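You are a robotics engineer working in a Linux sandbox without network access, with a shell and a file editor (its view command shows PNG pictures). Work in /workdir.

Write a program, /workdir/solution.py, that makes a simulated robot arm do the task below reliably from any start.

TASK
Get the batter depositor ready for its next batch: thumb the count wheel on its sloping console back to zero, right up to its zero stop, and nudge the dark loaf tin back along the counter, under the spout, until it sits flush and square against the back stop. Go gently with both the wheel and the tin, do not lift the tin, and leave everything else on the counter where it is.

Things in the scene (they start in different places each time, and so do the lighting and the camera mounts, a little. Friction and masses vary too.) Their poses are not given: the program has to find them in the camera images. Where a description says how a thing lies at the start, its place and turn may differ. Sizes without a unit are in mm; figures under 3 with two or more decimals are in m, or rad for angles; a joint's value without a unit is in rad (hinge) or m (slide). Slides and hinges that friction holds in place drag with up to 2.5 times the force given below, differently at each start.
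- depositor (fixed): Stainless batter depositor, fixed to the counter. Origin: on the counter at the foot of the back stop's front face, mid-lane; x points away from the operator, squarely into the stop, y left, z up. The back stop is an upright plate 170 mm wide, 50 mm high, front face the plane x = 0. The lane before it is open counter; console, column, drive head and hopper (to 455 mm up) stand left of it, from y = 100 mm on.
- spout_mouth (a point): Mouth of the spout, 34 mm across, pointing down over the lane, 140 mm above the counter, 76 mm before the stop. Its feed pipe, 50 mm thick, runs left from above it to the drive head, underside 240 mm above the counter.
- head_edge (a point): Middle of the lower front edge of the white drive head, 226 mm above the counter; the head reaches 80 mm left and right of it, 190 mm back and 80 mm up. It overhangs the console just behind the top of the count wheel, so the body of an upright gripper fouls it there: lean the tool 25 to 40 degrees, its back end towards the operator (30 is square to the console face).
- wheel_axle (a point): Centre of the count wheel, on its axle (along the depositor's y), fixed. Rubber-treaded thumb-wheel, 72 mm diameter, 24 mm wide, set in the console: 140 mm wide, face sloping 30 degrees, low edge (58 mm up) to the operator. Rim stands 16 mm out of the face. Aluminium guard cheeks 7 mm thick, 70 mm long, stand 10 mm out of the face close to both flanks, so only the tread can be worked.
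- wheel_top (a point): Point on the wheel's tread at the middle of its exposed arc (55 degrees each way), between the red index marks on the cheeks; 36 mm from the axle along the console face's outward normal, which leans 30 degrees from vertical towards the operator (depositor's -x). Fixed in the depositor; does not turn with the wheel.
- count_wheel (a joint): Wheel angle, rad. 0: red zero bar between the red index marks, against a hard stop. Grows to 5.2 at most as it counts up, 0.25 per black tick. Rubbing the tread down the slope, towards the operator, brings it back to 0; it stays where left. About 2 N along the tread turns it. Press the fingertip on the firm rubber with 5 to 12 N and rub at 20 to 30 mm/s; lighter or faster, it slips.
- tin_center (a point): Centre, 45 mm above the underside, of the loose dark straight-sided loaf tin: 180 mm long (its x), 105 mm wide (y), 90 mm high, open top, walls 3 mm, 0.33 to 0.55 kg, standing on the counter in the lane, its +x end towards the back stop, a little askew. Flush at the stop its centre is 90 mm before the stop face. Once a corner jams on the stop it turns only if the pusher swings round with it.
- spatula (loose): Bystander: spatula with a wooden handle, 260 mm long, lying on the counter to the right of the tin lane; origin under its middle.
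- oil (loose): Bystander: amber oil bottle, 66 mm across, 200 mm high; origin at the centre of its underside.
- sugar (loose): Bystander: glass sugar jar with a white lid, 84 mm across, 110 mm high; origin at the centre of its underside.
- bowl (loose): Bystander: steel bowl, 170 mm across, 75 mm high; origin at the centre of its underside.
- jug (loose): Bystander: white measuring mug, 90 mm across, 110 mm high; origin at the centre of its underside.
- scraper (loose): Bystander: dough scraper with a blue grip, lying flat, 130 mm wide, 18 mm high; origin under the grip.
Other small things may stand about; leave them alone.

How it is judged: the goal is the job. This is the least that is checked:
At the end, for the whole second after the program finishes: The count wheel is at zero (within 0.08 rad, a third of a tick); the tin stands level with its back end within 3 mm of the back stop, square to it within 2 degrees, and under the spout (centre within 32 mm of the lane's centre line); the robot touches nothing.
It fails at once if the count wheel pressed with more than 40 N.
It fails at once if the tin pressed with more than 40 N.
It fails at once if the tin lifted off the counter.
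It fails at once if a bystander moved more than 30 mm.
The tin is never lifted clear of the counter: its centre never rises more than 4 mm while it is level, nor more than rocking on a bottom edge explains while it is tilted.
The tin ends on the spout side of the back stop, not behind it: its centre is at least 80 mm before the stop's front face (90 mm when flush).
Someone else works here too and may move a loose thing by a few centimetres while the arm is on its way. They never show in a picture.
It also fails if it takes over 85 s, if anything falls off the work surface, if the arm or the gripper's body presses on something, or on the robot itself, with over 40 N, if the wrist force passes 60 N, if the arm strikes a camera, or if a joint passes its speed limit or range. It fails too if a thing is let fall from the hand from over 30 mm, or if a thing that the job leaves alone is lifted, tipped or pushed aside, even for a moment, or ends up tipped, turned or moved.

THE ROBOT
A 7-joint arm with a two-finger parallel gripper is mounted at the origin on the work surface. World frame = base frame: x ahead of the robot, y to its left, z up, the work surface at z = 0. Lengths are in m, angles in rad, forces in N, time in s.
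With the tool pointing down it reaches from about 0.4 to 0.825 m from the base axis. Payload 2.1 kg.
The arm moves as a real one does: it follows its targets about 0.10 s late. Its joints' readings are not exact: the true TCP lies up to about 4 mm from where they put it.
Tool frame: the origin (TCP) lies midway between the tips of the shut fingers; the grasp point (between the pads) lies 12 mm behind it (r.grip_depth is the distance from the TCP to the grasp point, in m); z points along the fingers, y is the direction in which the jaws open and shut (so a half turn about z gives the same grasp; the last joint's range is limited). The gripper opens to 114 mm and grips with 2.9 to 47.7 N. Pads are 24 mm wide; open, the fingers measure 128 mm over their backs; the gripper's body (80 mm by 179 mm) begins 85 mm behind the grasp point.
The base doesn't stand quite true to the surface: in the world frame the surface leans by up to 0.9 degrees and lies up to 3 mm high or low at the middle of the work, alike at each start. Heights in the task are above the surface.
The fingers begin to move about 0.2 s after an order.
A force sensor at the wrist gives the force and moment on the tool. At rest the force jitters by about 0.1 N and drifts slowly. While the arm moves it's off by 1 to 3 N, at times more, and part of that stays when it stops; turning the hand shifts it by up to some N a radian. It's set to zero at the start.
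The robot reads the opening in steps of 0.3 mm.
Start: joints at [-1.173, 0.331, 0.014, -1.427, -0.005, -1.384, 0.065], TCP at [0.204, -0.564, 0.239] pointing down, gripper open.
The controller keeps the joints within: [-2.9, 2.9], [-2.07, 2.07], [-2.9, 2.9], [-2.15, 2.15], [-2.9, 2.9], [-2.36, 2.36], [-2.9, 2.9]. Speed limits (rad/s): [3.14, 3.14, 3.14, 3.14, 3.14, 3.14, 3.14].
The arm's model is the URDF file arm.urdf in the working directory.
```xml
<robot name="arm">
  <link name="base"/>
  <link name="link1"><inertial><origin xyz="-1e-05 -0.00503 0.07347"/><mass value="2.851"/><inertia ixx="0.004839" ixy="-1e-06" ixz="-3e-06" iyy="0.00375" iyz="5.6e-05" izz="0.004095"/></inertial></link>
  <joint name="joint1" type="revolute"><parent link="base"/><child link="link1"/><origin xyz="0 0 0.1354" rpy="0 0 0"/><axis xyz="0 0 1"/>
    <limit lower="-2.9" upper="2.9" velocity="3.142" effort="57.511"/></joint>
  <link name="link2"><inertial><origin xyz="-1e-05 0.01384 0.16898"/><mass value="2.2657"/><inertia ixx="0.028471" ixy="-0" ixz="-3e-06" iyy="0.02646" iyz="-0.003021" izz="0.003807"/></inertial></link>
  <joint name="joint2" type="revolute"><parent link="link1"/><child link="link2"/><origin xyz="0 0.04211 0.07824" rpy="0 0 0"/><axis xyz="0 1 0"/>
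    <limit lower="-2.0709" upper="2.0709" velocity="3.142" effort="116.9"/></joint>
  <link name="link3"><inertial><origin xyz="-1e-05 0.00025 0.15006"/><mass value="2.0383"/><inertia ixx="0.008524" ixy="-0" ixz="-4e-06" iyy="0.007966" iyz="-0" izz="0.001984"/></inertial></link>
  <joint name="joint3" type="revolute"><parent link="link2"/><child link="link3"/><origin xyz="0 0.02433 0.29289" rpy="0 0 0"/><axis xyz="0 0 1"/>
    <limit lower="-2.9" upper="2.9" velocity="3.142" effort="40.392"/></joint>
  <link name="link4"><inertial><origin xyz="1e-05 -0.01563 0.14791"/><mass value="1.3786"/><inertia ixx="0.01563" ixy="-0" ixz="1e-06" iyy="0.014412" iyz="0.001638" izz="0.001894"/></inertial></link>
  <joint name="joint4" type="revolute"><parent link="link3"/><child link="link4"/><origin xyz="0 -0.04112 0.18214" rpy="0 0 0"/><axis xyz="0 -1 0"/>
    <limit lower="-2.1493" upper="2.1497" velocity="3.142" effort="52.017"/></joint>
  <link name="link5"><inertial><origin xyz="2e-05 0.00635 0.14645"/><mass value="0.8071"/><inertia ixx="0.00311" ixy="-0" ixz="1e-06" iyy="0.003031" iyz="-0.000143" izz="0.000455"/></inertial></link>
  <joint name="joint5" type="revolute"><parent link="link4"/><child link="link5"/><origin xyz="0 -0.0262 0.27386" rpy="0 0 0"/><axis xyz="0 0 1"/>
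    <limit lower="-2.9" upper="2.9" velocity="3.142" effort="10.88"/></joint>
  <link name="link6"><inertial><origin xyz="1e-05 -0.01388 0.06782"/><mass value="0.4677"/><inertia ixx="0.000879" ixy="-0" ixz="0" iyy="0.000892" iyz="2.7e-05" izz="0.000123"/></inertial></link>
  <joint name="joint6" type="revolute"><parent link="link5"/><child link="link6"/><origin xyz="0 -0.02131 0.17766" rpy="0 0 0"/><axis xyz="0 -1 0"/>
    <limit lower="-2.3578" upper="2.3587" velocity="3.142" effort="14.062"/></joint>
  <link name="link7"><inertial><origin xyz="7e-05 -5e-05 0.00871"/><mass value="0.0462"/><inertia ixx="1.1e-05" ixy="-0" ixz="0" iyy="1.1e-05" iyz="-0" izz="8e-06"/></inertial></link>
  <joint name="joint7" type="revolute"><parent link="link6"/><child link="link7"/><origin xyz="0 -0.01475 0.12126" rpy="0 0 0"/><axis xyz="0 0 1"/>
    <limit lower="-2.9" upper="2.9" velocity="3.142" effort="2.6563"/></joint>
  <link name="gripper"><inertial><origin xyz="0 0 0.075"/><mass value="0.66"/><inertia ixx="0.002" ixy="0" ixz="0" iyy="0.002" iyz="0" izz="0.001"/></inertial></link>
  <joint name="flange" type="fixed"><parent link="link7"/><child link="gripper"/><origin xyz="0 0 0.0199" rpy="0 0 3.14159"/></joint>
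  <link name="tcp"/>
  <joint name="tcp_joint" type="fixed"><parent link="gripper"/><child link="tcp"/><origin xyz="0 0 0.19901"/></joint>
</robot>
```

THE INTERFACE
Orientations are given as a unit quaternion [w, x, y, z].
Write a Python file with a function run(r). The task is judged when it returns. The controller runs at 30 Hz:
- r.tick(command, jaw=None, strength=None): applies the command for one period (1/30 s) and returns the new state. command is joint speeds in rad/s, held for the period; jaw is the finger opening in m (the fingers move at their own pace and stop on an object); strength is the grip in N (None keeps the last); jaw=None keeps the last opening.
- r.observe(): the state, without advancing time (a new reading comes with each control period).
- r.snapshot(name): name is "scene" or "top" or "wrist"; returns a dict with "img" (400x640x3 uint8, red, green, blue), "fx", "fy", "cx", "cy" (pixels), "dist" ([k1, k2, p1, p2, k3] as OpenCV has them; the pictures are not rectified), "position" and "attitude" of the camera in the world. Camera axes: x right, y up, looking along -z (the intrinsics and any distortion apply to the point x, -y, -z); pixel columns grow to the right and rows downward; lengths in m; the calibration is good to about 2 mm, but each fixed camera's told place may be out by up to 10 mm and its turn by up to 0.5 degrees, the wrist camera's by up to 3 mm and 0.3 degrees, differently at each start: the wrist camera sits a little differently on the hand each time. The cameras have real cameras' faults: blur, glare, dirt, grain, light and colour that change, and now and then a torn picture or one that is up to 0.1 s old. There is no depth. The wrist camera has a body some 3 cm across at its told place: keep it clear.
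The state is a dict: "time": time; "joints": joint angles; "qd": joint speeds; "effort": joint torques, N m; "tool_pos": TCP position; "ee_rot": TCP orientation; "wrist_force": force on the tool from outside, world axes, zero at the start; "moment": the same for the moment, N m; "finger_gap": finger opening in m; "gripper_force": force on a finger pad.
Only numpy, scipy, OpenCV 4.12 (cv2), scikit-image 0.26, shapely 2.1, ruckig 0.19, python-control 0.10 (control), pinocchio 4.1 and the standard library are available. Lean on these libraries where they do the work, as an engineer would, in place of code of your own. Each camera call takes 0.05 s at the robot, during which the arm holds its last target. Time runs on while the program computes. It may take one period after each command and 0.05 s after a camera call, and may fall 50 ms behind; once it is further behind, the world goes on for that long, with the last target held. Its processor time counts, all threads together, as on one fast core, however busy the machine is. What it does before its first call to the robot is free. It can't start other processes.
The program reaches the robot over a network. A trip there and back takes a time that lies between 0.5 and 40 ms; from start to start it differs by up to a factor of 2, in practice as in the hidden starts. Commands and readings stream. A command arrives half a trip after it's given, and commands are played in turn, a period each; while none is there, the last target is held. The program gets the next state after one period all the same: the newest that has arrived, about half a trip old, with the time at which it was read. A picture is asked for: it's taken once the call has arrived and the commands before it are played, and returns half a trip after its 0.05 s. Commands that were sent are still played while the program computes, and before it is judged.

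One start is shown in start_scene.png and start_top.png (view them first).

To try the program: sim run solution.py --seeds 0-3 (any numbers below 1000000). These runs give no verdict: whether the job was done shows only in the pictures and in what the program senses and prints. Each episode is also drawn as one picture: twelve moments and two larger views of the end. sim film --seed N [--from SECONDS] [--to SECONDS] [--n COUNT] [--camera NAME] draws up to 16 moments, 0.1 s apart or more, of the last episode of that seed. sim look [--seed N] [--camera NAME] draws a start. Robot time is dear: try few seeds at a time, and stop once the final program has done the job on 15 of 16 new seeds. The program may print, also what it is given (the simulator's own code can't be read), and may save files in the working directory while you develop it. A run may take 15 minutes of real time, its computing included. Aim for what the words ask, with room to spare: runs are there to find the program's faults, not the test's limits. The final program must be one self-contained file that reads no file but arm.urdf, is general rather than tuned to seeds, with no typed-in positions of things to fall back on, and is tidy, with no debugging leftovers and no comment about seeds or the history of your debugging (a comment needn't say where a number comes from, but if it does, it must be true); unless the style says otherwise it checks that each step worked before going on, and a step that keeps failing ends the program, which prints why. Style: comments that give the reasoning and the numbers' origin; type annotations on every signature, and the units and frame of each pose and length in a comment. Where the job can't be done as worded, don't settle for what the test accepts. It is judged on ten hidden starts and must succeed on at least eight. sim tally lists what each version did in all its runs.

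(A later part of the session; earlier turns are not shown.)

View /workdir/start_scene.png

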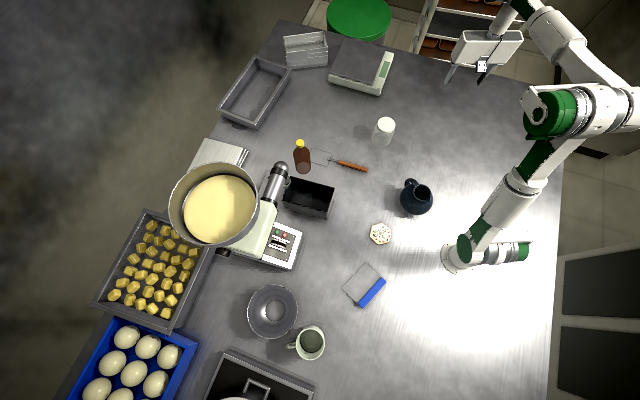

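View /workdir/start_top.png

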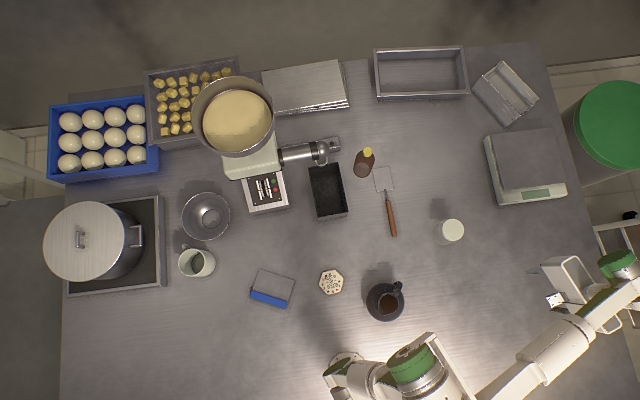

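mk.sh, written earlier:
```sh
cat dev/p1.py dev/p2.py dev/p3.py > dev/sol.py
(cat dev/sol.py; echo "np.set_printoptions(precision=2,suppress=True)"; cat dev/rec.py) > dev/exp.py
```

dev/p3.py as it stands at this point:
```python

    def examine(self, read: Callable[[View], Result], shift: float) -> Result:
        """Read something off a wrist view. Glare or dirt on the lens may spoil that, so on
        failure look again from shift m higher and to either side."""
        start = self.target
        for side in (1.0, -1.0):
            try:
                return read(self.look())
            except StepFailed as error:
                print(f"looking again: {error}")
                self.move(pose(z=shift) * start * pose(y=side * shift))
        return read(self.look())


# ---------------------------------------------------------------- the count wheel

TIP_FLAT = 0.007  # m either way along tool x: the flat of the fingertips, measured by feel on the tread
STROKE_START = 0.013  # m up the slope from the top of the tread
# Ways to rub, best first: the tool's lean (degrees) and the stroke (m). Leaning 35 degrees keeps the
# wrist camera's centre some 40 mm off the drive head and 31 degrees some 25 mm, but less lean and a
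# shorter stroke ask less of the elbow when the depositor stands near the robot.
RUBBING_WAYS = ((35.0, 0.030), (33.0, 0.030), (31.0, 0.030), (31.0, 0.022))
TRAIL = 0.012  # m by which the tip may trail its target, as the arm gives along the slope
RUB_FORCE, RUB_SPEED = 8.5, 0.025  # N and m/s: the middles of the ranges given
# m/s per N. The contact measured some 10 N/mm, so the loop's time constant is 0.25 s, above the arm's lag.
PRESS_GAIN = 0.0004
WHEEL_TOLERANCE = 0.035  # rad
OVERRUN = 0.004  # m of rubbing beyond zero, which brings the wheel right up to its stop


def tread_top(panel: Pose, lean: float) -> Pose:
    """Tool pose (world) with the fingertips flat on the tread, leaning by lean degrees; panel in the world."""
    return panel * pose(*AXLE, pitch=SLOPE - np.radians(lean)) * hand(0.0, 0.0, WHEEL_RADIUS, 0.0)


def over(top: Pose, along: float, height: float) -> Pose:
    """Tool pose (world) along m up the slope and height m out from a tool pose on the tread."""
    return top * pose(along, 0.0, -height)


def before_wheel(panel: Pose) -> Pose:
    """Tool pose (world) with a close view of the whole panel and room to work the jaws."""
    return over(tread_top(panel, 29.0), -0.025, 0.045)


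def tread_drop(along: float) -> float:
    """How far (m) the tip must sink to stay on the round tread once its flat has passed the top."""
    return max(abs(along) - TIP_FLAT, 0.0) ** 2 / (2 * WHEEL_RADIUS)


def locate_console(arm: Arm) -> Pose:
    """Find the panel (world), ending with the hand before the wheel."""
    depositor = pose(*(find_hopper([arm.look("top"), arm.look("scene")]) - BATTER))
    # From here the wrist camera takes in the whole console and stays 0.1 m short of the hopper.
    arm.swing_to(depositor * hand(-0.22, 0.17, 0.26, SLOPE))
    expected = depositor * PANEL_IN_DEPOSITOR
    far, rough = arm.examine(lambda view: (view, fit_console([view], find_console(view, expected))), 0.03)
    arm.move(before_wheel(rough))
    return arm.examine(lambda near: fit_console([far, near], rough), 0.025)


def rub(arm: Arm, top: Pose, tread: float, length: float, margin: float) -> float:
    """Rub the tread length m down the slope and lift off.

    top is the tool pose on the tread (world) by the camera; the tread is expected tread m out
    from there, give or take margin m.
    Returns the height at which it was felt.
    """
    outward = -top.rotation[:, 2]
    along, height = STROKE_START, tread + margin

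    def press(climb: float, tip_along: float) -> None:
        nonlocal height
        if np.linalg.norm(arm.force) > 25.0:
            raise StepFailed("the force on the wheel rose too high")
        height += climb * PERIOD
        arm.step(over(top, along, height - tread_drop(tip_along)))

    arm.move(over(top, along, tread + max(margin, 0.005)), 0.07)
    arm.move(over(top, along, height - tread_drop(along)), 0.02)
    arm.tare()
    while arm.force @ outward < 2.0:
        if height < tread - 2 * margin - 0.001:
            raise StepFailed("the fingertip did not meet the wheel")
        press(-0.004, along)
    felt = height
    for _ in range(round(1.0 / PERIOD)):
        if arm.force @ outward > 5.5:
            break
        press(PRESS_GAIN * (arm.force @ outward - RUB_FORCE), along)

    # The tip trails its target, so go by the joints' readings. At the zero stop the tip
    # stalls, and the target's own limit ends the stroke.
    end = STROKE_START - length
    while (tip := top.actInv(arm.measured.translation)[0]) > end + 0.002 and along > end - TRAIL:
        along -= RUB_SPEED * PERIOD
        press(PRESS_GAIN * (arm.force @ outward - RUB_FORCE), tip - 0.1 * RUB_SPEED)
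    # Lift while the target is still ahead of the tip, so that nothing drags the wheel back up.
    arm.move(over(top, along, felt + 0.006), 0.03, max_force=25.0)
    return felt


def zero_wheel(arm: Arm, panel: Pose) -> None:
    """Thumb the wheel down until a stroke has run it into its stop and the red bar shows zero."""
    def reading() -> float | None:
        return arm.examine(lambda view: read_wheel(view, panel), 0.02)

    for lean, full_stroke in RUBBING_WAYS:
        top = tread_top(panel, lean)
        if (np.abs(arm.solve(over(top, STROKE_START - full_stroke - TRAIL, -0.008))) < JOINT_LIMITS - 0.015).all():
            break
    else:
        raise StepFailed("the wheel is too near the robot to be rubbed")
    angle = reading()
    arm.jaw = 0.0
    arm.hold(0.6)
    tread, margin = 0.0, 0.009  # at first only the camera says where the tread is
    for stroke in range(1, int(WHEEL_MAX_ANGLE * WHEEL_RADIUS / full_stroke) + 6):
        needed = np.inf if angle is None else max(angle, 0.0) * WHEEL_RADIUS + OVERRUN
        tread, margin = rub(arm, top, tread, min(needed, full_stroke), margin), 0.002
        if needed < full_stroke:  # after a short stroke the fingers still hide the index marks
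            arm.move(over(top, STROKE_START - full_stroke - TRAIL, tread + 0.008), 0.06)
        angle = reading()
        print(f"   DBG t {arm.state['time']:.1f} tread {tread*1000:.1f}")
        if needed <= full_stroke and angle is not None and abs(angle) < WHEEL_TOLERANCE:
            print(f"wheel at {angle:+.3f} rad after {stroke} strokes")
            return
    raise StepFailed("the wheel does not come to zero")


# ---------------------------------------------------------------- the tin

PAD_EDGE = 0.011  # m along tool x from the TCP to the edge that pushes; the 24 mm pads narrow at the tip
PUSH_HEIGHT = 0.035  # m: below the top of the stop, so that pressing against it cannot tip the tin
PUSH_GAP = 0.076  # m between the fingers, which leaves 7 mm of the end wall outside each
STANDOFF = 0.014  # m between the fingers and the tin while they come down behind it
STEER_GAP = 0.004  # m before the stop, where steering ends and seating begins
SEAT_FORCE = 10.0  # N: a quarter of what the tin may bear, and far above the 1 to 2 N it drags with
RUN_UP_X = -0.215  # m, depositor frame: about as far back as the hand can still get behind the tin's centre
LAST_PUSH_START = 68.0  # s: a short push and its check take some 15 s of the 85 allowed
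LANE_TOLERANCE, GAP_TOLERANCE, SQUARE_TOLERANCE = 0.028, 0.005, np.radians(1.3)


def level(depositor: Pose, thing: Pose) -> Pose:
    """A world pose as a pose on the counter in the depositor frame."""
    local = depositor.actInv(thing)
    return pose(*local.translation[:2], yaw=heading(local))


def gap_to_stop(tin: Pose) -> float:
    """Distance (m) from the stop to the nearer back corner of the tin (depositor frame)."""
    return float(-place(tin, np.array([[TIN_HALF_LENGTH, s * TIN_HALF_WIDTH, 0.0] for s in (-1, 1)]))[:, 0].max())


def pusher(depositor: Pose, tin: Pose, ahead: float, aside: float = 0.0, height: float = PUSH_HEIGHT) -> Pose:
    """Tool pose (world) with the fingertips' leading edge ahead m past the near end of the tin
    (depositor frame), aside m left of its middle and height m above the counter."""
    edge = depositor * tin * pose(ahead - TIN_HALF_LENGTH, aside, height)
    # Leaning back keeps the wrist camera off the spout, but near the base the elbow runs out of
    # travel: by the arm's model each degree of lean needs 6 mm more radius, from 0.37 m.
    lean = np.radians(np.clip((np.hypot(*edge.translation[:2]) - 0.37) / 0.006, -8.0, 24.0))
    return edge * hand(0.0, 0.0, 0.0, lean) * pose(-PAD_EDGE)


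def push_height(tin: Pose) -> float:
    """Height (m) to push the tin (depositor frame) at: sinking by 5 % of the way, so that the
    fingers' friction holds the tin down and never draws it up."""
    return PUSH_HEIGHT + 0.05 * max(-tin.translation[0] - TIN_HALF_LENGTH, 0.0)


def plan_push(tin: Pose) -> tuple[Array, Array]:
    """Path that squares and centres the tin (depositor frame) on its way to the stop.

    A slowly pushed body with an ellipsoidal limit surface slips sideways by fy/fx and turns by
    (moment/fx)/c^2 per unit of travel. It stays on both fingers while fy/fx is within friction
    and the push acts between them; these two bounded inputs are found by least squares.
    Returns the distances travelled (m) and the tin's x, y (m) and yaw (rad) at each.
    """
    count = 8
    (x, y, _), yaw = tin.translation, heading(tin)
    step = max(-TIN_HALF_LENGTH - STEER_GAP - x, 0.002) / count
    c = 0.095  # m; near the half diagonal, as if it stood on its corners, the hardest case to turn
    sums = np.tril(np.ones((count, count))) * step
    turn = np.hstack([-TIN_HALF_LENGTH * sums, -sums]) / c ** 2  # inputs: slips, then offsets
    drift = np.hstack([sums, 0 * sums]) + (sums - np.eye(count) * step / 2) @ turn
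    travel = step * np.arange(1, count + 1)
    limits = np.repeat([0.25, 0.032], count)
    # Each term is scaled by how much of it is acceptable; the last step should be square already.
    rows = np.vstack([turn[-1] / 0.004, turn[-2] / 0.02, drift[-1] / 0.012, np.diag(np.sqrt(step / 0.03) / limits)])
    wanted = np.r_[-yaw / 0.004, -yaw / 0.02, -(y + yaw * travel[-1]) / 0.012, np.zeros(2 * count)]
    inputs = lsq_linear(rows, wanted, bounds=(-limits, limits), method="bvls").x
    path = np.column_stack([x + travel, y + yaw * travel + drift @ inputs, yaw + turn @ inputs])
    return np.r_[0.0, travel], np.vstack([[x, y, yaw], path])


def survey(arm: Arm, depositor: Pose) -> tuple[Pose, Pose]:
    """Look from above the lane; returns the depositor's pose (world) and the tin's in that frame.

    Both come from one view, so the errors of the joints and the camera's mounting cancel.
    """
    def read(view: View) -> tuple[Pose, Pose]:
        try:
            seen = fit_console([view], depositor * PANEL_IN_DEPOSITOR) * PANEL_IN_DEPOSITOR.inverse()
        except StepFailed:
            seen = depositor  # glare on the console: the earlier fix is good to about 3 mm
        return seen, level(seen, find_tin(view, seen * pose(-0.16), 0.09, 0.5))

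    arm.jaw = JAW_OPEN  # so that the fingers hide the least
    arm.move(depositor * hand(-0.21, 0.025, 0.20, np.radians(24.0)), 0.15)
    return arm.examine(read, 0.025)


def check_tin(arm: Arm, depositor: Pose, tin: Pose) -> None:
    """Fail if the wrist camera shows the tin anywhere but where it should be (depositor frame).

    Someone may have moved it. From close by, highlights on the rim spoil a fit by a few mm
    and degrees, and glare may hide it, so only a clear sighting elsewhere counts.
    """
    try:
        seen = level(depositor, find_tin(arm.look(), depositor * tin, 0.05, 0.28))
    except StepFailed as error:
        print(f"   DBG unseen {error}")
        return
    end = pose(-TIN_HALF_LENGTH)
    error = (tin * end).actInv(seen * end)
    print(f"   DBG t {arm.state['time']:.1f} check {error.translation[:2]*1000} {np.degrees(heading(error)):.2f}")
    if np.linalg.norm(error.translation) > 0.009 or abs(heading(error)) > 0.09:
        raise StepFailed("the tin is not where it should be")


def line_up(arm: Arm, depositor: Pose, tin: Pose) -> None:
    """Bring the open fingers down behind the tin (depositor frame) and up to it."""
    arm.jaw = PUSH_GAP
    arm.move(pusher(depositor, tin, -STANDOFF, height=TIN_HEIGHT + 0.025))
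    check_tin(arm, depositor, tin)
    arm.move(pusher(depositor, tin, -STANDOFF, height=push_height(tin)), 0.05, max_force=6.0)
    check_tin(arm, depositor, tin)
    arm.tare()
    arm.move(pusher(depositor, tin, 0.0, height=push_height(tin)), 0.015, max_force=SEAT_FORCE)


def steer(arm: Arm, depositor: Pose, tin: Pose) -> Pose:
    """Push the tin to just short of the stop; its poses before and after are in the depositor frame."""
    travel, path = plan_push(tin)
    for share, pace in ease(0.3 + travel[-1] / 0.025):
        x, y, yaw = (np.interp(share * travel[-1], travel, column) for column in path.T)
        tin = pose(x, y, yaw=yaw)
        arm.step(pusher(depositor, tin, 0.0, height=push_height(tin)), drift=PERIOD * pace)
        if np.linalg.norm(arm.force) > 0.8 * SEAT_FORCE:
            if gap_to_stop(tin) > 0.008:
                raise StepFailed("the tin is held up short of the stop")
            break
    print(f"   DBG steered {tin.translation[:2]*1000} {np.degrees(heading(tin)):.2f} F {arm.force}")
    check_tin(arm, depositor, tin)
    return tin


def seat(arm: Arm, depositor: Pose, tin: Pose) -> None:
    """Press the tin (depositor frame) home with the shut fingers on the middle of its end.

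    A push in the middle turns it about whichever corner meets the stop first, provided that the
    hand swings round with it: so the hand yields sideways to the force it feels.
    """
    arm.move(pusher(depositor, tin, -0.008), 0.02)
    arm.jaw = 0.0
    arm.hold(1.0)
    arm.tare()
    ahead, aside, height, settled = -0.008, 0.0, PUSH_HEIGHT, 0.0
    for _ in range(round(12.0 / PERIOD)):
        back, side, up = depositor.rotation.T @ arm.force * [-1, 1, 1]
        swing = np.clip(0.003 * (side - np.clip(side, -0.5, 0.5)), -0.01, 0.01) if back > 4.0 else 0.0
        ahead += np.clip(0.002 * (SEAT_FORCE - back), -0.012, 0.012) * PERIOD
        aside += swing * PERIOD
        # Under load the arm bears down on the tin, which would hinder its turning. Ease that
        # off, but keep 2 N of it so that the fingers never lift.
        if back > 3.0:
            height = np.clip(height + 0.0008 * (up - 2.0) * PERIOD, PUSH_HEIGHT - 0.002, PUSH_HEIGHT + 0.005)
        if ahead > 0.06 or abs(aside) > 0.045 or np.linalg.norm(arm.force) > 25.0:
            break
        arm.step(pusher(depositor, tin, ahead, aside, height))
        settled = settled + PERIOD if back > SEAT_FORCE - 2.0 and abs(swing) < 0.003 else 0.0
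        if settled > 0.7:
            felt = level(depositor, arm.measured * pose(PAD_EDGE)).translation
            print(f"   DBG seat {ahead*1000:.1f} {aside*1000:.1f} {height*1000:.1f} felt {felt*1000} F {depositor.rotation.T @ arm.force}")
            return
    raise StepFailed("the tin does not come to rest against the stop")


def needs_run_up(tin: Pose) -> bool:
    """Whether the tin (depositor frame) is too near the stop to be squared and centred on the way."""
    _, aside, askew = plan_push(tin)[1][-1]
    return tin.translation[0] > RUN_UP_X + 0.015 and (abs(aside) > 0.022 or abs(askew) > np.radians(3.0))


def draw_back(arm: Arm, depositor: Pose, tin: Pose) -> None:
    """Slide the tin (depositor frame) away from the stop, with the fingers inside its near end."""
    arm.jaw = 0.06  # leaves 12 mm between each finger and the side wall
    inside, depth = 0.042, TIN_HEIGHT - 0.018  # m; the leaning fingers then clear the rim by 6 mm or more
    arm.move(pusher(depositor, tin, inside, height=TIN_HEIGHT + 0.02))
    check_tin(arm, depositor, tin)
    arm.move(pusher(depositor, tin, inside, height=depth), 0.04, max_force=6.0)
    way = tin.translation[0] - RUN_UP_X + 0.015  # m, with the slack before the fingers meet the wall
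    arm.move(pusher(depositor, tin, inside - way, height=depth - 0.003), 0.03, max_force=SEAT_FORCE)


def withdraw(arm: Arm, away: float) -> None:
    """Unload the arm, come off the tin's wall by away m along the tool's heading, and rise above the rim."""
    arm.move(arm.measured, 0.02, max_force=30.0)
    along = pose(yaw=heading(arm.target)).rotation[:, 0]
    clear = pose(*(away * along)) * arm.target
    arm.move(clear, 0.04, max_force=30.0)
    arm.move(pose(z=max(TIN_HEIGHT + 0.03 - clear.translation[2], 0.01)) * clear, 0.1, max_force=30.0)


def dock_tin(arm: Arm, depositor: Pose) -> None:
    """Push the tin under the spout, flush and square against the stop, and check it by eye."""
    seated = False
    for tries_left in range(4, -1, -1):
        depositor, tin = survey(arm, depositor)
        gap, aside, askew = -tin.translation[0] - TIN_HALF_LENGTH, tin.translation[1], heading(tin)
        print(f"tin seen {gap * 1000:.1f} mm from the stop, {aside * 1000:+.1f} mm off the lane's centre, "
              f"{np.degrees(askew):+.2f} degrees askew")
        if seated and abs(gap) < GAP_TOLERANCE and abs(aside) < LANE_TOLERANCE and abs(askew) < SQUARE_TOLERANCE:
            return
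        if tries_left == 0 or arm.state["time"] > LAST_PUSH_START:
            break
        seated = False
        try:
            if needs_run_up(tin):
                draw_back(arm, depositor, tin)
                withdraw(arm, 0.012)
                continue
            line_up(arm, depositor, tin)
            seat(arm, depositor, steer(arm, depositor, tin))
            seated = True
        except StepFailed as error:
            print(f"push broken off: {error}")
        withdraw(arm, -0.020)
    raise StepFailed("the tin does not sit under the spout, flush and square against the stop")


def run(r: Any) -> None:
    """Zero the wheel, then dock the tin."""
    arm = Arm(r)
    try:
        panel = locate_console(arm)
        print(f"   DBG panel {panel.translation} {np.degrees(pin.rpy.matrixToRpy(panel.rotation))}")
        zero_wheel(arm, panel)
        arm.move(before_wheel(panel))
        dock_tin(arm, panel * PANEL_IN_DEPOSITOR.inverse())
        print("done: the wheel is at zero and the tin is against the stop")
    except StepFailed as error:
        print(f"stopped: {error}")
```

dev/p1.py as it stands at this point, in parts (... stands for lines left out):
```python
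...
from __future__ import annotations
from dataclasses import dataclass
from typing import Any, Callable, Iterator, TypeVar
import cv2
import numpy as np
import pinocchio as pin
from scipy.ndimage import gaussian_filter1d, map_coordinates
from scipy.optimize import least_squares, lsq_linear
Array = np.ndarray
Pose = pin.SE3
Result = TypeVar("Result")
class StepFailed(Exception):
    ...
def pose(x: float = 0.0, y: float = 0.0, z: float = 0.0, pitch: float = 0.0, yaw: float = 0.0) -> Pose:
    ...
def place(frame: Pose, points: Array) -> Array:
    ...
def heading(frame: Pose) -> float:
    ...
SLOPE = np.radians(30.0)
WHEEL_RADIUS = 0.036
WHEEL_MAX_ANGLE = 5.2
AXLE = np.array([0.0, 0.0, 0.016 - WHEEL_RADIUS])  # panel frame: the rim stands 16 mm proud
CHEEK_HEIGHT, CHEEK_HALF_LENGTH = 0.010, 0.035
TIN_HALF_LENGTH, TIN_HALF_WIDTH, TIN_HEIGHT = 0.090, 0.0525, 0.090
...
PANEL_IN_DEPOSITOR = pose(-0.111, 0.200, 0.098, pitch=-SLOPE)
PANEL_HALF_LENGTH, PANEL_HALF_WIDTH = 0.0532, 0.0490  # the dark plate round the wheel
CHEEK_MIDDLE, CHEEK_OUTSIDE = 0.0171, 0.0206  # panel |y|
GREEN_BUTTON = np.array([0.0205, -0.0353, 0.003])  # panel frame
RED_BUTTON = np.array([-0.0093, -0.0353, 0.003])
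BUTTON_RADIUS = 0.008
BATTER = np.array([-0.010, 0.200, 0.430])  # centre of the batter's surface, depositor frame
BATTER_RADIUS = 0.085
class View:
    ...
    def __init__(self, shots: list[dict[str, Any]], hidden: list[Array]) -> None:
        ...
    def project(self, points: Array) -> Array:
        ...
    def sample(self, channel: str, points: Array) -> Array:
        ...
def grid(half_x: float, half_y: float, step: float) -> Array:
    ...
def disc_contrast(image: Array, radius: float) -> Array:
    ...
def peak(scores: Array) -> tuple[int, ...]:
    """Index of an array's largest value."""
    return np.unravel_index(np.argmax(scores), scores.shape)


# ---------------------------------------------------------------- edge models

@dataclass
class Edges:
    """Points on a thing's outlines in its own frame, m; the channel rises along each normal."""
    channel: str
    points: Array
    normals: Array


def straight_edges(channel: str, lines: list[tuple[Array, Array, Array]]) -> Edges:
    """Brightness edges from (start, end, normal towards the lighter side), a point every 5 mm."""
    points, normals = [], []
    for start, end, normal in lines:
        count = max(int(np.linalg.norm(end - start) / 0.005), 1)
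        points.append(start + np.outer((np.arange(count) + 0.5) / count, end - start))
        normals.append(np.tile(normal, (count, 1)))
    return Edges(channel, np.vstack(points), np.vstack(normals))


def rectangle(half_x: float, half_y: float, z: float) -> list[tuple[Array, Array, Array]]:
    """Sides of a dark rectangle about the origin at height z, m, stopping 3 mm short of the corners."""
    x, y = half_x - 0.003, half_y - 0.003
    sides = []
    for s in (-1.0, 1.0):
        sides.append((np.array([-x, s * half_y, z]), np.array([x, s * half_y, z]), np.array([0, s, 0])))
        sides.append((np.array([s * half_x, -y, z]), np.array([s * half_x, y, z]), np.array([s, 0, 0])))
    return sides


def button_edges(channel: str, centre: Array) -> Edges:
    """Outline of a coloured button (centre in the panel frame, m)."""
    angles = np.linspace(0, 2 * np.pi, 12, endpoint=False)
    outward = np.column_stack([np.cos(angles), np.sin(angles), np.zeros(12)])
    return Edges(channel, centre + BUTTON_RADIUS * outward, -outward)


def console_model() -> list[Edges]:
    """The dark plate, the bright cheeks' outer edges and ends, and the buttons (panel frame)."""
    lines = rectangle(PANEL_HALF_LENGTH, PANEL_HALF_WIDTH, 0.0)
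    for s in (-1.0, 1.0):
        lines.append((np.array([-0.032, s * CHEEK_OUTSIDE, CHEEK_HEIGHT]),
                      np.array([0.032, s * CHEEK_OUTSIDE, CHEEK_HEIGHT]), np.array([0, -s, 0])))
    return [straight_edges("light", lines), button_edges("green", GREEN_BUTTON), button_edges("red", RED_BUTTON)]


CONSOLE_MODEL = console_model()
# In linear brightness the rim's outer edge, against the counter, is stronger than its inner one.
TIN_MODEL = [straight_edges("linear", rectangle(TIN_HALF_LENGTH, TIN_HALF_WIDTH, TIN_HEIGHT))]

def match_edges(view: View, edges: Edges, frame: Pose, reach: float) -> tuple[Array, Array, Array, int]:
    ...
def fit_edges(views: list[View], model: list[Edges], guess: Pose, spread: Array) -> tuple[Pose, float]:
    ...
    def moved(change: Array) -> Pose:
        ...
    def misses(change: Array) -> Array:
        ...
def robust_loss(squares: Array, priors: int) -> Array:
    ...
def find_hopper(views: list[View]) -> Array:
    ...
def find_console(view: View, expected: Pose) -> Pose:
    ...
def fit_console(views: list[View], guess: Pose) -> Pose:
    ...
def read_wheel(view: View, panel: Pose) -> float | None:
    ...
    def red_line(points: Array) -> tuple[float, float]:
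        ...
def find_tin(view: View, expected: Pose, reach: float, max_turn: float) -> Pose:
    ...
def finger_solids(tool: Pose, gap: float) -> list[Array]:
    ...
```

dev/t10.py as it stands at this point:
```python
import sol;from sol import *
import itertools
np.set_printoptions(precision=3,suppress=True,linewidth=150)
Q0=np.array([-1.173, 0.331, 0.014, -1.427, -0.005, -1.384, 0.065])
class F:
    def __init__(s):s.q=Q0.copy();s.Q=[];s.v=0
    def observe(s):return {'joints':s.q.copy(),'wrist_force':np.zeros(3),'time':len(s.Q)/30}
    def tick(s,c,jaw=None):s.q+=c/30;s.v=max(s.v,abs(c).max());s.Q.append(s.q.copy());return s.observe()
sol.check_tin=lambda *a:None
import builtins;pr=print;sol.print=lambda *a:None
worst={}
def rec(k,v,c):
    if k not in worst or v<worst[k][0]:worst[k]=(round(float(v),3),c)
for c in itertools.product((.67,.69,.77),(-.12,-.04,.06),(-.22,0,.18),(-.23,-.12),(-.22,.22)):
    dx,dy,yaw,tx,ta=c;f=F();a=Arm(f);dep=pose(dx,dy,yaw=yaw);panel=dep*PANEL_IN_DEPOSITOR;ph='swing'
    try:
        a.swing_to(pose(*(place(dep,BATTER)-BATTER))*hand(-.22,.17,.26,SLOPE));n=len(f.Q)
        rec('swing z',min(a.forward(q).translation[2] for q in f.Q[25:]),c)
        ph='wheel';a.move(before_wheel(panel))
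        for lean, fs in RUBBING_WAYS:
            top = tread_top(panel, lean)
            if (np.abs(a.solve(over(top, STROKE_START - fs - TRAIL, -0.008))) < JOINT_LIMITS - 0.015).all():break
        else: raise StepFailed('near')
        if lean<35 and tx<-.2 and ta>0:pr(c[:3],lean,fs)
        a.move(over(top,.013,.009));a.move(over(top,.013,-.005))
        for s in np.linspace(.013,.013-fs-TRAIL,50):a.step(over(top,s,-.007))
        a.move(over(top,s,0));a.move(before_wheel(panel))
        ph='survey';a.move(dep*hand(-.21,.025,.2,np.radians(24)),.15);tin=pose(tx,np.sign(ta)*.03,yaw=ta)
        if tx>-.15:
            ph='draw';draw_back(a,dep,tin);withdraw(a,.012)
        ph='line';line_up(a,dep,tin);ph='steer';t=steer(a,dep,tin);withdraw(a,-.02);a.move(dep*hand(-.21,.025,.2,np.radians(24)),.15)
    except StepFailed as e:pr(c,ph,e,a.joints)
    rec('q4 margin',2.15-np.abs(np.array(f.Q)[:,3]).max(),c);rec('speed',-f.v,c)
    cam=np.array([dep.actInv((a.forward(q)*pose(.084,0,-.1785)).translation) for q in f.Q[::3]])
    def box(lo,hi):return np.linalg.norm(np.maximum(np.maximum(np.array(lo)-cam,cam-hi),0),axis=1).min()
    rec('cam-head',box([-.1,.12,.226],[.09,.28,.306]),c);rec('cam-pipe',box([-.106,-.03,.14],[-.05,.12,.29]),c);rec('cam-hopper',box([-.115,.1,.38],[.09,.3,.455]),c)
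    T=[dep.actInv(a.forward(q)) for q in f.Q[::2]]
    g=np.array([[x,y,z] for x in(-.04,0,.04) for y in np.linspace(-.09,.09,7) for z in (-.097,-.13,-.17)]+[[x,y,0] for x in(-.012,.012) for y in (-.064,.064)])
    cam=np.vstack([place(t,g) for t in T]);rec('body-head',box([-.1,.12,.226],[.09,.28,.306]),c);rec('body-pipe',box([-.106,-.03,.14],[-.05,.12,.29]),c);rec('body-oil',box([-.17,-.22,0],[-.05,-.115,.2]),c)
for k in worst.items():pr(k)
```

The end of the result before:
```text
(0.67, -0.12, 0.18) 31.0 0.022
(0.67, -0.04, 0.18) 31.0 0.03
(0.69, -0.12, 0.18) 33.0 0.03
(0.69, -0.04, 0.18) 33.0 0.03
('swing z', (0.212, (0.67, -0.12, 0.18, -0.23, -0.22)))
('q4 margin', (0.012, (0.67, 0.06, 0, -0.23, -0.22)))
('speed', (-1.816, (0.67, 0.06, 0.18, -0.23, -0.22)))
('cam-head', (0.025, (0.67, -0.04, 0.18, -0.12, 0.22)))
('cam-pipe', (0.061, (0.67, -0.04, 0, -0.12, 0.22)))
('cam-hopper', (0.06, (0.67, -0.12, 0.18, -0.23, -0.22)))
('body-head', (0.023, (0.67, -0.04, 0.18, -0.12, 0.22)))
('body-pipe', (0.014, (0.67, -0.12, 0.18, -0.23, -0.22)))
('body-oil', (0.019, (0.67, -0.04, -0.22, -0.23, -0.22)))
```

```bash
cd /workdir; cat > dev/t12.py <<'E'
exec(open('dev/t10.py').read().split('worst={}')[0])
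for dx,dy,yaw in [(.67,-.12,.18),(.71,0,0),(.67,.06,0)]:
  f=F();a=Arm(f);dep=pose(dx,dy,yaw=yaw);panel=dep*PANEL_IN_DEPOSITOR
  a.swing_to(pose(*(place(dep,BATTER)-BATTER))*hand(-.22,.17,.26,SLOPE));a.move(before_wheel(panel))
  pr(dx,dy,yaw)
  for q in f.Q[30::7]:pr(a.forward(q).translation,a.forward(q).rotation[:,2],q[3].round(3),a.data.oMi[4].translation)
E
python dev/t12.py
```

```text
0.67 -0.12 0.18
[ 0.315 -0.417  0.364] [ 0.291 -0.129 -0.948] -1.556 [0.005 0.031 0.689]
[ 0.353 -0.339  0.37 ] [ 0.441 -0.031 -0.897] -1.632 [-0.057  0.045  0.685]
[ 0.391 -0.258  0.336] [ 0.499  0.142 -0.855] -1.717 [-0.089  0.023  0.683]
[ 0.421 -0.172  0.279] [ 0.445  0.277 -0.852] -1.804 [-0.072  0.01   0.687]
[ 0.431 -0.095  0.23 ] [ 0.357  0.289 -0.888] -1.886 [-0.042  0.049  0.69 ]
[ 0.428 -0.039  0.212] [ 0.33   0.197 -0.923] -1.956 [-0.046  0.126  0.677]
[0.423 0.001 0.224] [ 0.381  0.091 -0.92 ] -2.008 [-0.086  0.197  0.646]
[0.418 0.029 0.245] [ 0.453  0.027 -0.891] -2.04 [-0.13   0.237  0.615]
[0.415 0.043 0.258] [ 0.493  0.003 -0.87 ] -2.054 [-0.154  0.251  0.597]
[0.414 0.045 0.26 ] [ 0.5    0.    -0.866] -2.057 [-0.158  0.253  0.594]
[0.414 0.045 0.26 ] [ 0.5    0.    -0.866] -2.057 [-0.158  0.253  0.594]
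[0.414 0.045 0.26 ] [ 0.5    0.    -0.866] -2.057 [-0.158  0.253  0.594]
[0.422 0.045 0.246] [ 0.498  0.011 -0.867] -2.067 [-0.144  0.258  0.596]
[0.441 0.046 0.206] [ 0.492  0.039 -0.87 ] -2.089 [-0.104  0.265  0.604]
[0.463 0.047 0.163] [ 0.483  0.07  -0.873] -2.101 [-0.055  0.265  0.612]
[0.474 0.048 0.141] [ 0.477  0.086 -0.875] -2.102 [-0.027  0.265  0.615]
0.71 0 0
[ 0.343 -0.422  0.401] [ 0.318 -0.203 -0.926] -1.516 [-0.003  0.034  0.688]
[ 0.392 -0.34   0.429] [ 0.492 -0.125 -0.862] -1.568 [-0.072  0.046  0.682]
[ 0.445 -0.253  0.412] [ 0.576  0.046 -0.816] -1.626 [-0.108  0.014  0.678]
[ 0.495 -0.151  0.36 ] [ 0.537  0.2   -0.82 ] -1.686 [-0.092 -0.013  0.683]
[ 0.521 -0.044  0.3  ] [ 0.443  0.244 -0.863] -1.743 [-0.054  0.011  0.69 ]
[0.521 0.045 0.26 ] [ 0.392  0.181 -0.902] -1.791 [-0.042  0.078  0.686]
[0.509 0.109 0.249] [ 0.413  0.088 -0.906] -1.826 [-0.068  0.148  0.666]
[0.498 0.149 0.254] [ 0.463  0.027 -0.886] -1.849 [-0.104  0.191  0.644]
[0.491 0.167 0.259] [ 0.494  0.004 -0.869] -1.858 [-0.124  0.207  0.63 ]
[0.49 0.17 0.26] [ 0.5    0.    -0.866] -1.86 [-0.128  0.21   0.628]
[0.49 0.17 0.26] [ 0.5    0.    -0.866] -1.86 [-0.128  0.21   0.628]
[0.49 0.17 0.26] [ 0.5    0.    -0.866] -1.86 [-0.128  0.21   0.628]
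[0.496 0.173 0.247] [ 0.498  0.    -0.867] -1.865 [-0.118  0.218  0.626]
[0.514 0.183 0.209] [ 0.494  0.    -0.87 ] -1.874 [-0.09   0.238  0.621]
[0.535 0.193 0.166] [ 0.488  0.    -0.873] -1.875 [-0.056  0.259  0.614]
[0.547 0.199 0.142] [ 0.485  0.    -0.874] -1.872 [-0.035  0.27   0.608]
0.67 0.06 0
[ 0.342 -0.431  0.387] [ 0.265 -0.199 -0.943] -1.507 [0.012 0.024 0.689]
[ 0.392 -0.348  0.419] [ 0.431 -0.147 -0.89 ] -1.555 [-0.054  0.044  0.685]
[ 0.441 -0.257  0.413] [ 0.531  0.005 -0.847] -1.61 [-0.099  0.02   0.68 ]
[ 0.488 -0.153  0.37 ] [ 0.513  0.169 -0.841] -1.668 [-0.097 -0.014  0.681]
[ 0.513 -0.04   0.312] [ 0.42   0.244 -0.874] -1.724 [-0.063 -0.009  0.688]
[0.51  0.062 0.265] [ 0.348  0.205 -0.915] -1.775 [-0.046  0.045  0.689]
[0.492 0.137 0.245] [ 0.356  0.114 -0.927] -1.815 [-0.07   0.114  0.676]
[0.472 0.189 0.247] [ 0.417  0.043 -0.908] -1.844 [-0.115  0.162  0.652]
[0.457 0.218 0.255] [ 0.474  0.01  -0.881] -1.86 [-0.152  0.184  0.632]
[0.451 0.229 0.26 ] [ 0.498  0.001 -0.867] -1.866 [-0.168  0.191  0.623]
[0.45 0.23 0.26] [ 0.5    0.    -0.866] -1.867 [-0.169  0.192  0.622]
[0.45 0.23 0.26] [ 0.5    0.    -0.866] -1.867 [-0.169  0.192  0.622]
[0.451 0.23  0.258] [ 0.5    0.    -0.866] -1.868 [-0.168  0.193  0.622]
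[0.461 0.235 0.238] [ 0.497  0.    -0.868] -1.875 [-0.155  0.207  0.62 ]
[0.48  0.246 0.196] [ 0.492  0.    -0.871] -1.884 [-0.126  0.234  0.615]
[0.499 0.256 0.157] [ 0.487  0.    -0.873] -1.885 [-0.095  0.257  0.608]
[0.508 0.26  0.14 ] [ 0.485 -0.    -0.875] -1.882 [-0.081  0.267  0.604]
```

```bash
cd /workdir; cat > dev/fA.py <<'E'

_survey=survey;_n=[0]
def survey(arm,dep):
    d,t=_survey(arm,dep);_n[0]+=1
    return (d,pose(0.025,0.012)*t) if _n[0]==1 else (d,t)
E
cat > dev/fB.py <<'E'

_steer=steer;_n=[0];_plan=plan_push
def steer(arm,dep,tin):
    _n[0]+=1
    if _n[0]>1:return _steer(arm,dep,tin)
    S=pose(y=0.07*(1 if heading(tin)>0 else -1))
    return S*_steer(arm,dep*S,S.actInv(tin))
E
cat > dev/fC.py <<'E'

_steer=steer;_n=[0];_plan=plan_push
def steer(arm,dep,tin):
    _n[0]+=1
    if _n[0]>1:return _steer(arm,dep,tin)
    S=pose(x=-0.004,yaw=0.087)
    return S*_steer(arm,dep*S,S.actInv(tin))
E
for p in A:8 B:5 C:10; do k=${p%:*}; (cat dev/sol.py dev/f$k.py; echo "np.set_printoptions(precision=2,suppress=True)"; cat dev/rec.py) > dev/exp$k.py; sim run dev/exp$k.py --seeds ${p#*:} | grep -v "DBG bar"; done
```

```text
seed 8: ran (47.49 s, 0.42 s of it while the program computed)
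  peaks (forces smoothed over 0.04 s; joint_speed as a share of its limit): {'wrist_N': 11.6, 'joint_speed': 0.57}
  printed:
       DBG panel [0.61 0.21 0.1 ] [  0.35 -29.95   4.44]
       DBG t 13.8 tread -4.9
       DBG t 17.8 tread -4.7
       DBG t 21.8 tread -4.7
       DBG t 25.6 tread -4.9
    wheel at +0.001 rad after 4 strokes
    tin seen 41.1 mm from the stop, +8.2 mm off the lane's centre, -3.12 degrees askew
       DBG t 29.0 check [-24.17 -14.22] 0.15
    push broken off: the tin is not where it should be
    tin seen 65.8 mm from the stop, -3.9 mm off the lane's centre, -3.00 degrees askew
       DBG t 32.7 check [-0.36 -1.12] 0.05
       DBG t 34.7 check [ 0.22 -1.3 ] -0.12
       DBG steered [-94.    -4.46] -0.00 F [-1.07 -0.27  0.66]
       DBG t 39.0 check [-0.98 -0.62] -0.26
       DBG seat 12.9 0.3 37.6 felt [-176.66   -5.13    0.  ] F [-9.06  0.47  3.79]
    tin seen 0.1 mm from the stop, -5.0 mm off the lane's centre, -0.27 degrees askew
    done: the wheel is at zero and the tin is against the stop
    dev/data/r_1799219215_4146.pkl
seed 8 drawn, picture: /workdir/pics/film_12_8.png
1 run
seed 5: ran (65.34 s, 0.68 s of it while the program computed)
  peaks (forces smoothed over 0.04 s; joint_speed as a share of its limit): {'wrist_N': 10.84, 'joint_speed': 0.58}
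  printed:
       DBG panel [0.64 0.22 0.1 ] [  0.3  -29.95  -4.69]
       DBG t 13.3 tread -3.4
       DBG t 17.6 tread -3.4
    wheel at +0.000 rad after 2 strokes
    tin seen 111.7 mm from the stop, -4.7 mm off the lane's centre, -10.07 degrees askew
       DBG t 21.4 check [ 0.36 -0.62] -0.55
       DBG t 23.4 check [ 0.54 -0.86] -0.60
       DBG steered [-94.    26.12] 0.00 F [-1.9  -0.03 -1.05]
       DBG t 29.5 check [2.35 1.76] -0.03
       DBG seat 9.3 0.0 37.8 felt [-180.22  -44.32    0.  ] F [-9.15 -0.09  3.48]
    tin seen -0.2 mm from the stop, -40.5 mm off the lane's centre, -0.03 degrees askew
       DBG t 38.0 check [ 1.61 -0.52] -0.06
    tin seen 129.6 mm from the stop, -41.7 mm off the lane's centre, +1.12 degrees askew
       DBG t 48.1 check [1.28 1.47] -1.18
       DBG t 50.0 check [1.43 1.05] -1.22
       DBG steered [-94.   -15.79] -0.00 F [-1.86  0.05 -0.54]
       DBG t 56.9 check [2.39 0.22] -0.14
       DBG seat 9.3 0.2 37.7 felt [-180.28  -16.53    0.  ] F [-9.53  0.04  3.49]
    tin seen -0.0 mm from the stop, -14.8 mm off the lane's centre, -0.18 degrees askew
    done: the wheel is at zero and the tin is against the stop
    dev/data/r_1799219350_2192.pkl
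seed 5 drawn, picture: /workdir/pics/film_13_5.png
1 run
seed 10: ran (56.8 s, 0.72 s of it while the program computed)
  peaks (forces smoothed over 0.04 s; joint_speed as a share of its limit): {'wrist_N': 11.71, 'joint_speed': 0.58}
  printed:
       DBG panel [0.56 0.07 0.09] [  0.04 -30.05  -3.56]
       DBG t 13.3 tread -3.8
       DBG t 17.2 tread -4.2
       DBG t 20.9 tread -3.8
       DBG t 24.8 tread -3.8
    wheel at +0.002 rad after 4 strokes
    tin seen 83.3 mm from the stop, -0.6 mm off the lane's centre, -3.28 degrees askew
       DBG t 28.5 check [-0.81 -1.44] -0.24
       DBG t 30.5 check [-0.43 -1.95] -0.19
       DBG steered [-94.    2.6] 0.00 F [-0.79  0.06  0.53]
       DBG t 35.3 check [-1.18 -1.6 ] -0.08
       DBG seat 14.4 2.8 37.4 felt [-178.07  -10.83    0.  ] F [-8.62  1.23  3.68]
    tin seen 0.7 mm from the stop, -4.1 mm off the lane's centre, +3.40 degrees askew
       DBG t 44.0 check [ 0.52 -0.59] -0.19
       DBG t 46.1 check [ 0.53 -1.64] -0.07
       DBG steered [-88.7   -3.48] 2.71 F [-0.42 -0.11  0.1 ]
       DBG t 48.0 check [-1.27 -2.15] 0.11
       DBG seat 9.0 3.8 38.5 felt [-175.99   -6.86    0.  ] F [-9.13  0.03  3.79]
    tin seen -1.7 mm from the stop, -6.6 mm off the lane's centre, +0.24 degrees askew
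    done: the wheel is at zero and the tin is against the stop
    dev/data/r_1799219466_2297.pkl
seed 10 drawn, picture: /workdir/pics/film_14_10.png
1 run
```

```bash
cd /workdir; (cat dev/sol.py; cat <<'E'
def run(r):
    arm=Arm(r);vs=[arm.look('top'),arm.look('scene')]
    dep=pose(*(find_hopper(vs)-BATTER))
    g=find_console(vs[0],dep*PANEL_IN_DEPOSITOR)
    p,s=fit_edges(vs[:1],CONSOLE_MODEL,g,np.array([.02,.02,.003,.003,.003,.2]));d=p*PANEL_IN_DEPOSITOR.inverse()
    print('panel',p.translation.round(3),'origin',d.translation.round(3),np.degrees(heading(p)).round(1),round(s,2),'hopper',dep.translation.round(3))
E
) > dev/cap2.py; for s in 11 19 25 29 30 35 37 38; do sim run dev/cap2.py --seeds $s | grep -E "panel|Error"; done
```

```text
    panel [0.535 0.193 0.099] origin [ 0.631 -0.015  0.001] -4.4 0.52 hopper [ 0.646 -0.022  0.   ]
    panel [0.587 0.081 0.099] origin [ 0.669 -0.132  0.001] -8.1 0.6 hopper [ 0.686 -0.134  0.   ]
    panel [0.512 0.125 0.099] origin [ 0.646 -0.061  0.001] 6.9 0.62 hopper [ 0.622 -0.066  0.   ]
    panel [0.558 0.145 0.099] origin [ 0.657 -0.062  0.001] -3.5 0.43 hopper [ 0.67 -0.07  0.  ]
    panel [ 0.57  -0.01   0.098] origin [ 0.682 -0.21   0.   ] 0.1 0.54 hopper [ 0.678 -0.194  0.   ]
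    panel [0.52  0.117 0.099] origin [ 0.659 -0.064  0.001] 8.5 0.58 hopper [ 0.63  -0.074  0.   ]
    panel [ 0.601 -0.073  0.098] origin [ 0.702 -0.279  0.   ] -3.0 0.58 hopper [ 0.726 -0.286  0.   ]
    panel [ 0.676 -0.024  0.098] origin [ 0.751 -0.24   0.   ] -9.9 0.77 hopper [ 0.782 -0.242  0.   ]
```

```bash
cd /workdir; python - <<'E'
def rep(s,a,b):
    assert s.count(a)==1,(a,s.count(a));return s.replace(a,b)
s=open('dev/p3.py').read()
a=s.index("STROKE_START = 0.013");b=s.index("TRAIL = ")
s=s[:a]+'''STROKE_START, STROKE_END = 0.013, -0.017  # m up the slope from the top; the tip stays above the cheeks
'''+s[b:]
a=s.index("def tread_top");b=s.index("def tread_drop")
s=s[:a]+'''@dataclass
class Thumb:
    """A way to hold the fingertips on the tread."""
    panel: Pose  # world
    lean: float  # degrees, at the start of a stroke
    righting: float = 0.0  # degrees of lean given up per m once the tip is moving down the slope

    def top(self, along: float) -> Pose:
        """Tool pose (world) flat on the tread, leaning as it does when its target is along m up the slope."""
        lean = self.lean - self.righting * max(STROKE_START - TRAIL - along, 0.0)
        return self.panel * pose(*AXLE, pitch=SLOPE - np.radians(lean)) * hand(0.0, 0.0, WHEEL_RADIUS, 0.0)

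    def at(self, along: float, height: float) -> Pose:
        """Tool pose (world) along m up the slope and height m out from the top of the tread."""
        return self.top(along) * pose(along, 0.0, -height)

    @property
    def gearing(self) -> float:
        """Tread moved per m of stroke: righting the tool rolls a little of it back."""
        return 1.0 - np.radians(self.righting) * WHEEL_RADIUS


def choose_thumb(arm: Arm, panel: Pose) -> Thumb:
    """The most leaning way to rub that the elbow allows (panel in the world).

    Leaning 35 degrees keeps the wrist camera's centre some 40 mm off the drive head, 31 degrees
    some 25 mm. Righting at 200 degrees per m uses up no more room than the stroke makes.
    """
    for lean, righting in ((35.0, 0.0), (33.0, 0.0), (33.0, 200.0), (31.0, 200.0)):
        thumb = Thumb(panel, lean, righting)
        if all((np.abs(arm.solve(thumb.at(along, -0.008))) < JOINT_LIMITS - 0.008).all()
               for along in (STROKE_START - TRAIL, STROKE_END - TRAIL)):
            return thumb
    raise StepFailed("the wheel is too near the robot to be rubbed")


def before_wheel(panel: Pose) -> Pose:
    """Tool pose (world) with a close view of the whole panel (world) and room to work the jaws."""
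    return Thumb(panel, 26.0).at(-0.025, 0.045)


'''+s[b:]
a=s.index("    for lean, full_stroke in RUB");b=s.index("    angle = reading()\n    arm.jaw")
s=s[:a]+"    thumb, full_stroke = choose_thumb(arm, panel), STROKE_START - STROKE_END\n"+s[b:]
s=rep(s,"max(angle, 0.0) * WHEEL_RADIUS + OVERRUN","max(angle, 0.0) * WHEEL_RADIUS / thumb.gearing + OVERRUN")
s=rep(s,"over(top, STROKE_START - full_stroke - TRAIL,","over(top, STROKE_END - TRAIL,")
s=s.replace("over(top, ","thumb.at(")
s=rep(s,"rub(arm, top,","rub(arm, thumb,");s=rep(s,"arm: Arm, top: Pose","arm: Arm, thumb: Thumb")
s=rep(s,"    top is the tool pose on the tread (world) by the camera; the tread is expected tread m out\n    from there, give or take margin m.","    The tread is expected tread m out from where the camera put it, give or take margin m.")
s=rep(s,"-top.rotation","-thumb.top(STROKE_START).rotation")
s=rep(s,"(tip := top.actInv(arm.measured.translation)[0]) > end + 0.002 and along > end - TRAIL:\n        along -= RUB_SPEED * PERIOD","along > end - TRAIL and (tip := thumb.top(along).actInv(arm.measured.translation)[0]) > end + 0.002:\n        along -= RUB_SPEED * PERIOD")
s=rep(s,"hand(-0.22, 0.17, 0.26, SLOPE)","hand(-0.22, 0.17, 0.28, SLOPE)")
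s=rep(s,"    return edge * hand(0.0, 0.0, 0.0, lean) * pose(-PAD_EDGE)","    # Leaning forwards, the fingers meet the rim before their tips meet the wall.\n    setback = max(TIN_HEIGHT - height, 0.0) * max(-np.tan(lean), 0.0)\n    return edge * hand(-setback, 0.0, 0.0, lean) * pose(-PAD_EDGE)")
s=rep(s,"-8.0, 24.0","-14.0, 24.0")
s=rep(s,"def needs_run_up(tin: Pose)",'''def run_up_start(depositor: Pose) -> float:
    """The x (m, depositor frame) to draw the tin's centre back to: 125 mm short of home, but with
    its near end no nearer the robot than 0.36 m, where an upright hand can still get behind it."""
    return max(-TIN_HALF_LENGTH - 0.125, 0.36 + TIN_HALF_LENGTH - float(np.hypot(*depositor.translation[:2])))


def needs_run_up(depositor: Pose, tin: Pose)''')
s=s.replace("RUN_UP_X + 0.015 and (abs(aside) > 0.022 or abs(askew) > np.radians(3.0))","run_up_start(depositor) + 0.015 and (abs(aside) > 0.022 or abs(askew) > 0.05)").replace("- RUN_UP_X","- run_up_start(depositor)").replace("needs_run_up(tin)","needs_run_up(depositor, tin)")
a=s.index("RUN_UP_X =");b=s.index("LAST_PUSH_START =");s=s[:a]+s[b:]
s=rep(s,"np.clip(0.003 * (side - np.clip(side, -0.5, 0.5)), -0.01, 0.01)","np.clip(0.005 * (side - np.clip(side, -0.3, 0.3)), -0.01, 0.01)")
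s=rep(s,"abs(swing) < 0.003","abs(swing) < 0.002")
open('dev/p3.py','w').write(s)
s=open('dev/t10.py').read()
a=s.index("        for lean, fs");b=s.index("        ph='survey'")
s=s[:a]+'''        th=choose_thumb(a,panel)
        if th.lean<35 and tx<-.2 and ta>0:pr(c[:3],np.hypot(*panel.translation[:2]).round(3),th.lean,th.righting)
        a.move(th.at(.013,.009));a.move(th.at(.013,-.005))
        for s in np.linspace(.013,-.029,50):a.step(th.at(s,-.007))
        a.move(th.at(s,0));a.move(th.at(.013,0));a.move(th.at(s,0));a.move(before_wheel(panel))
'''+s[b:]
s=s.replace("(.67,.69,.77),(-.12,-.04,.06)","(.62,.645,.68,.78),(-.29,-.2,-.07,.06)").replace("(-.23,-.12)","(-.21,-.12)").replace(".17,.26",".17,.28").replace("    try:\n","    if np.hypot(*panel.translation[:2])<.495:continue\n    try:\n").replace("pr(c,ph,e,a.joints)","pr(c,np.hypot(*panel.translation[:2]).round(3),ph,e,a.joints)")
open('dev/t10.py','w').write(s)
E
sh dev/mk.sh; python dev/t10.py
```

```text
(0.62, -0.29, 0) 0.517 33.0 200.0
(0.62, -0.2, 0) 0.509 31.0 200.0
(0.62, -0.07, 0) 0.525 33.0 200.0
(0.62, 0.06, 0.18) 0.531 33.0 200.0
(0.645, -0.29, 0) 0.542 33.0 0.0
(0.645, -0.29, 0.18) 0.513 33.0 200.0
(0.645, -0.2, 0) 0.534 33.0 200.0
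(0.645, -0.2, 0.18) 0.501 31.0 200.0
(0.645, -0.07, 0) 0.55 33.0 0.0
(0.645, -0.07, 0.18) 0.511 31.0 200.0
(0.645, 0.06, 0.18) 0.553 33.0 0.0
(0.68, -0.2, 0.18) 0.535 33.0 200.0
(0.68, -0.07, 0.18) 0.546 33.0 200.0
('swing z', (0.217, (0.645, -0.07, 0.18, -0.12, 0.22)))
('q4 margin', (0.011, (0.645, 0.06, 0, -0.21, -0.22)))
('speed', (-1.913, (0.68, -0.2, 0, -0.12, 0.22)))
('cam-head', (0.025, (0.645, -0.2, 0.18, -0.12, 0.22)))
('cam-pipe', (0.034, (0.62, 0.06, 0, -0.12, -0.22)))
('cam-hopper', (0.047, (0.62, 0.06, 0.18, -0.21, -0.22)))
('body-head', (0.023, (0.645, -0.07, 0.18, -0.12, 0.22)))
('body-pipe', (0.003, (0.62, 0.06, 0, -0.12, 0.22)))
('body-oil', (0.005, (0.62, 0.06, 0, -0.21, -0.22)))
```

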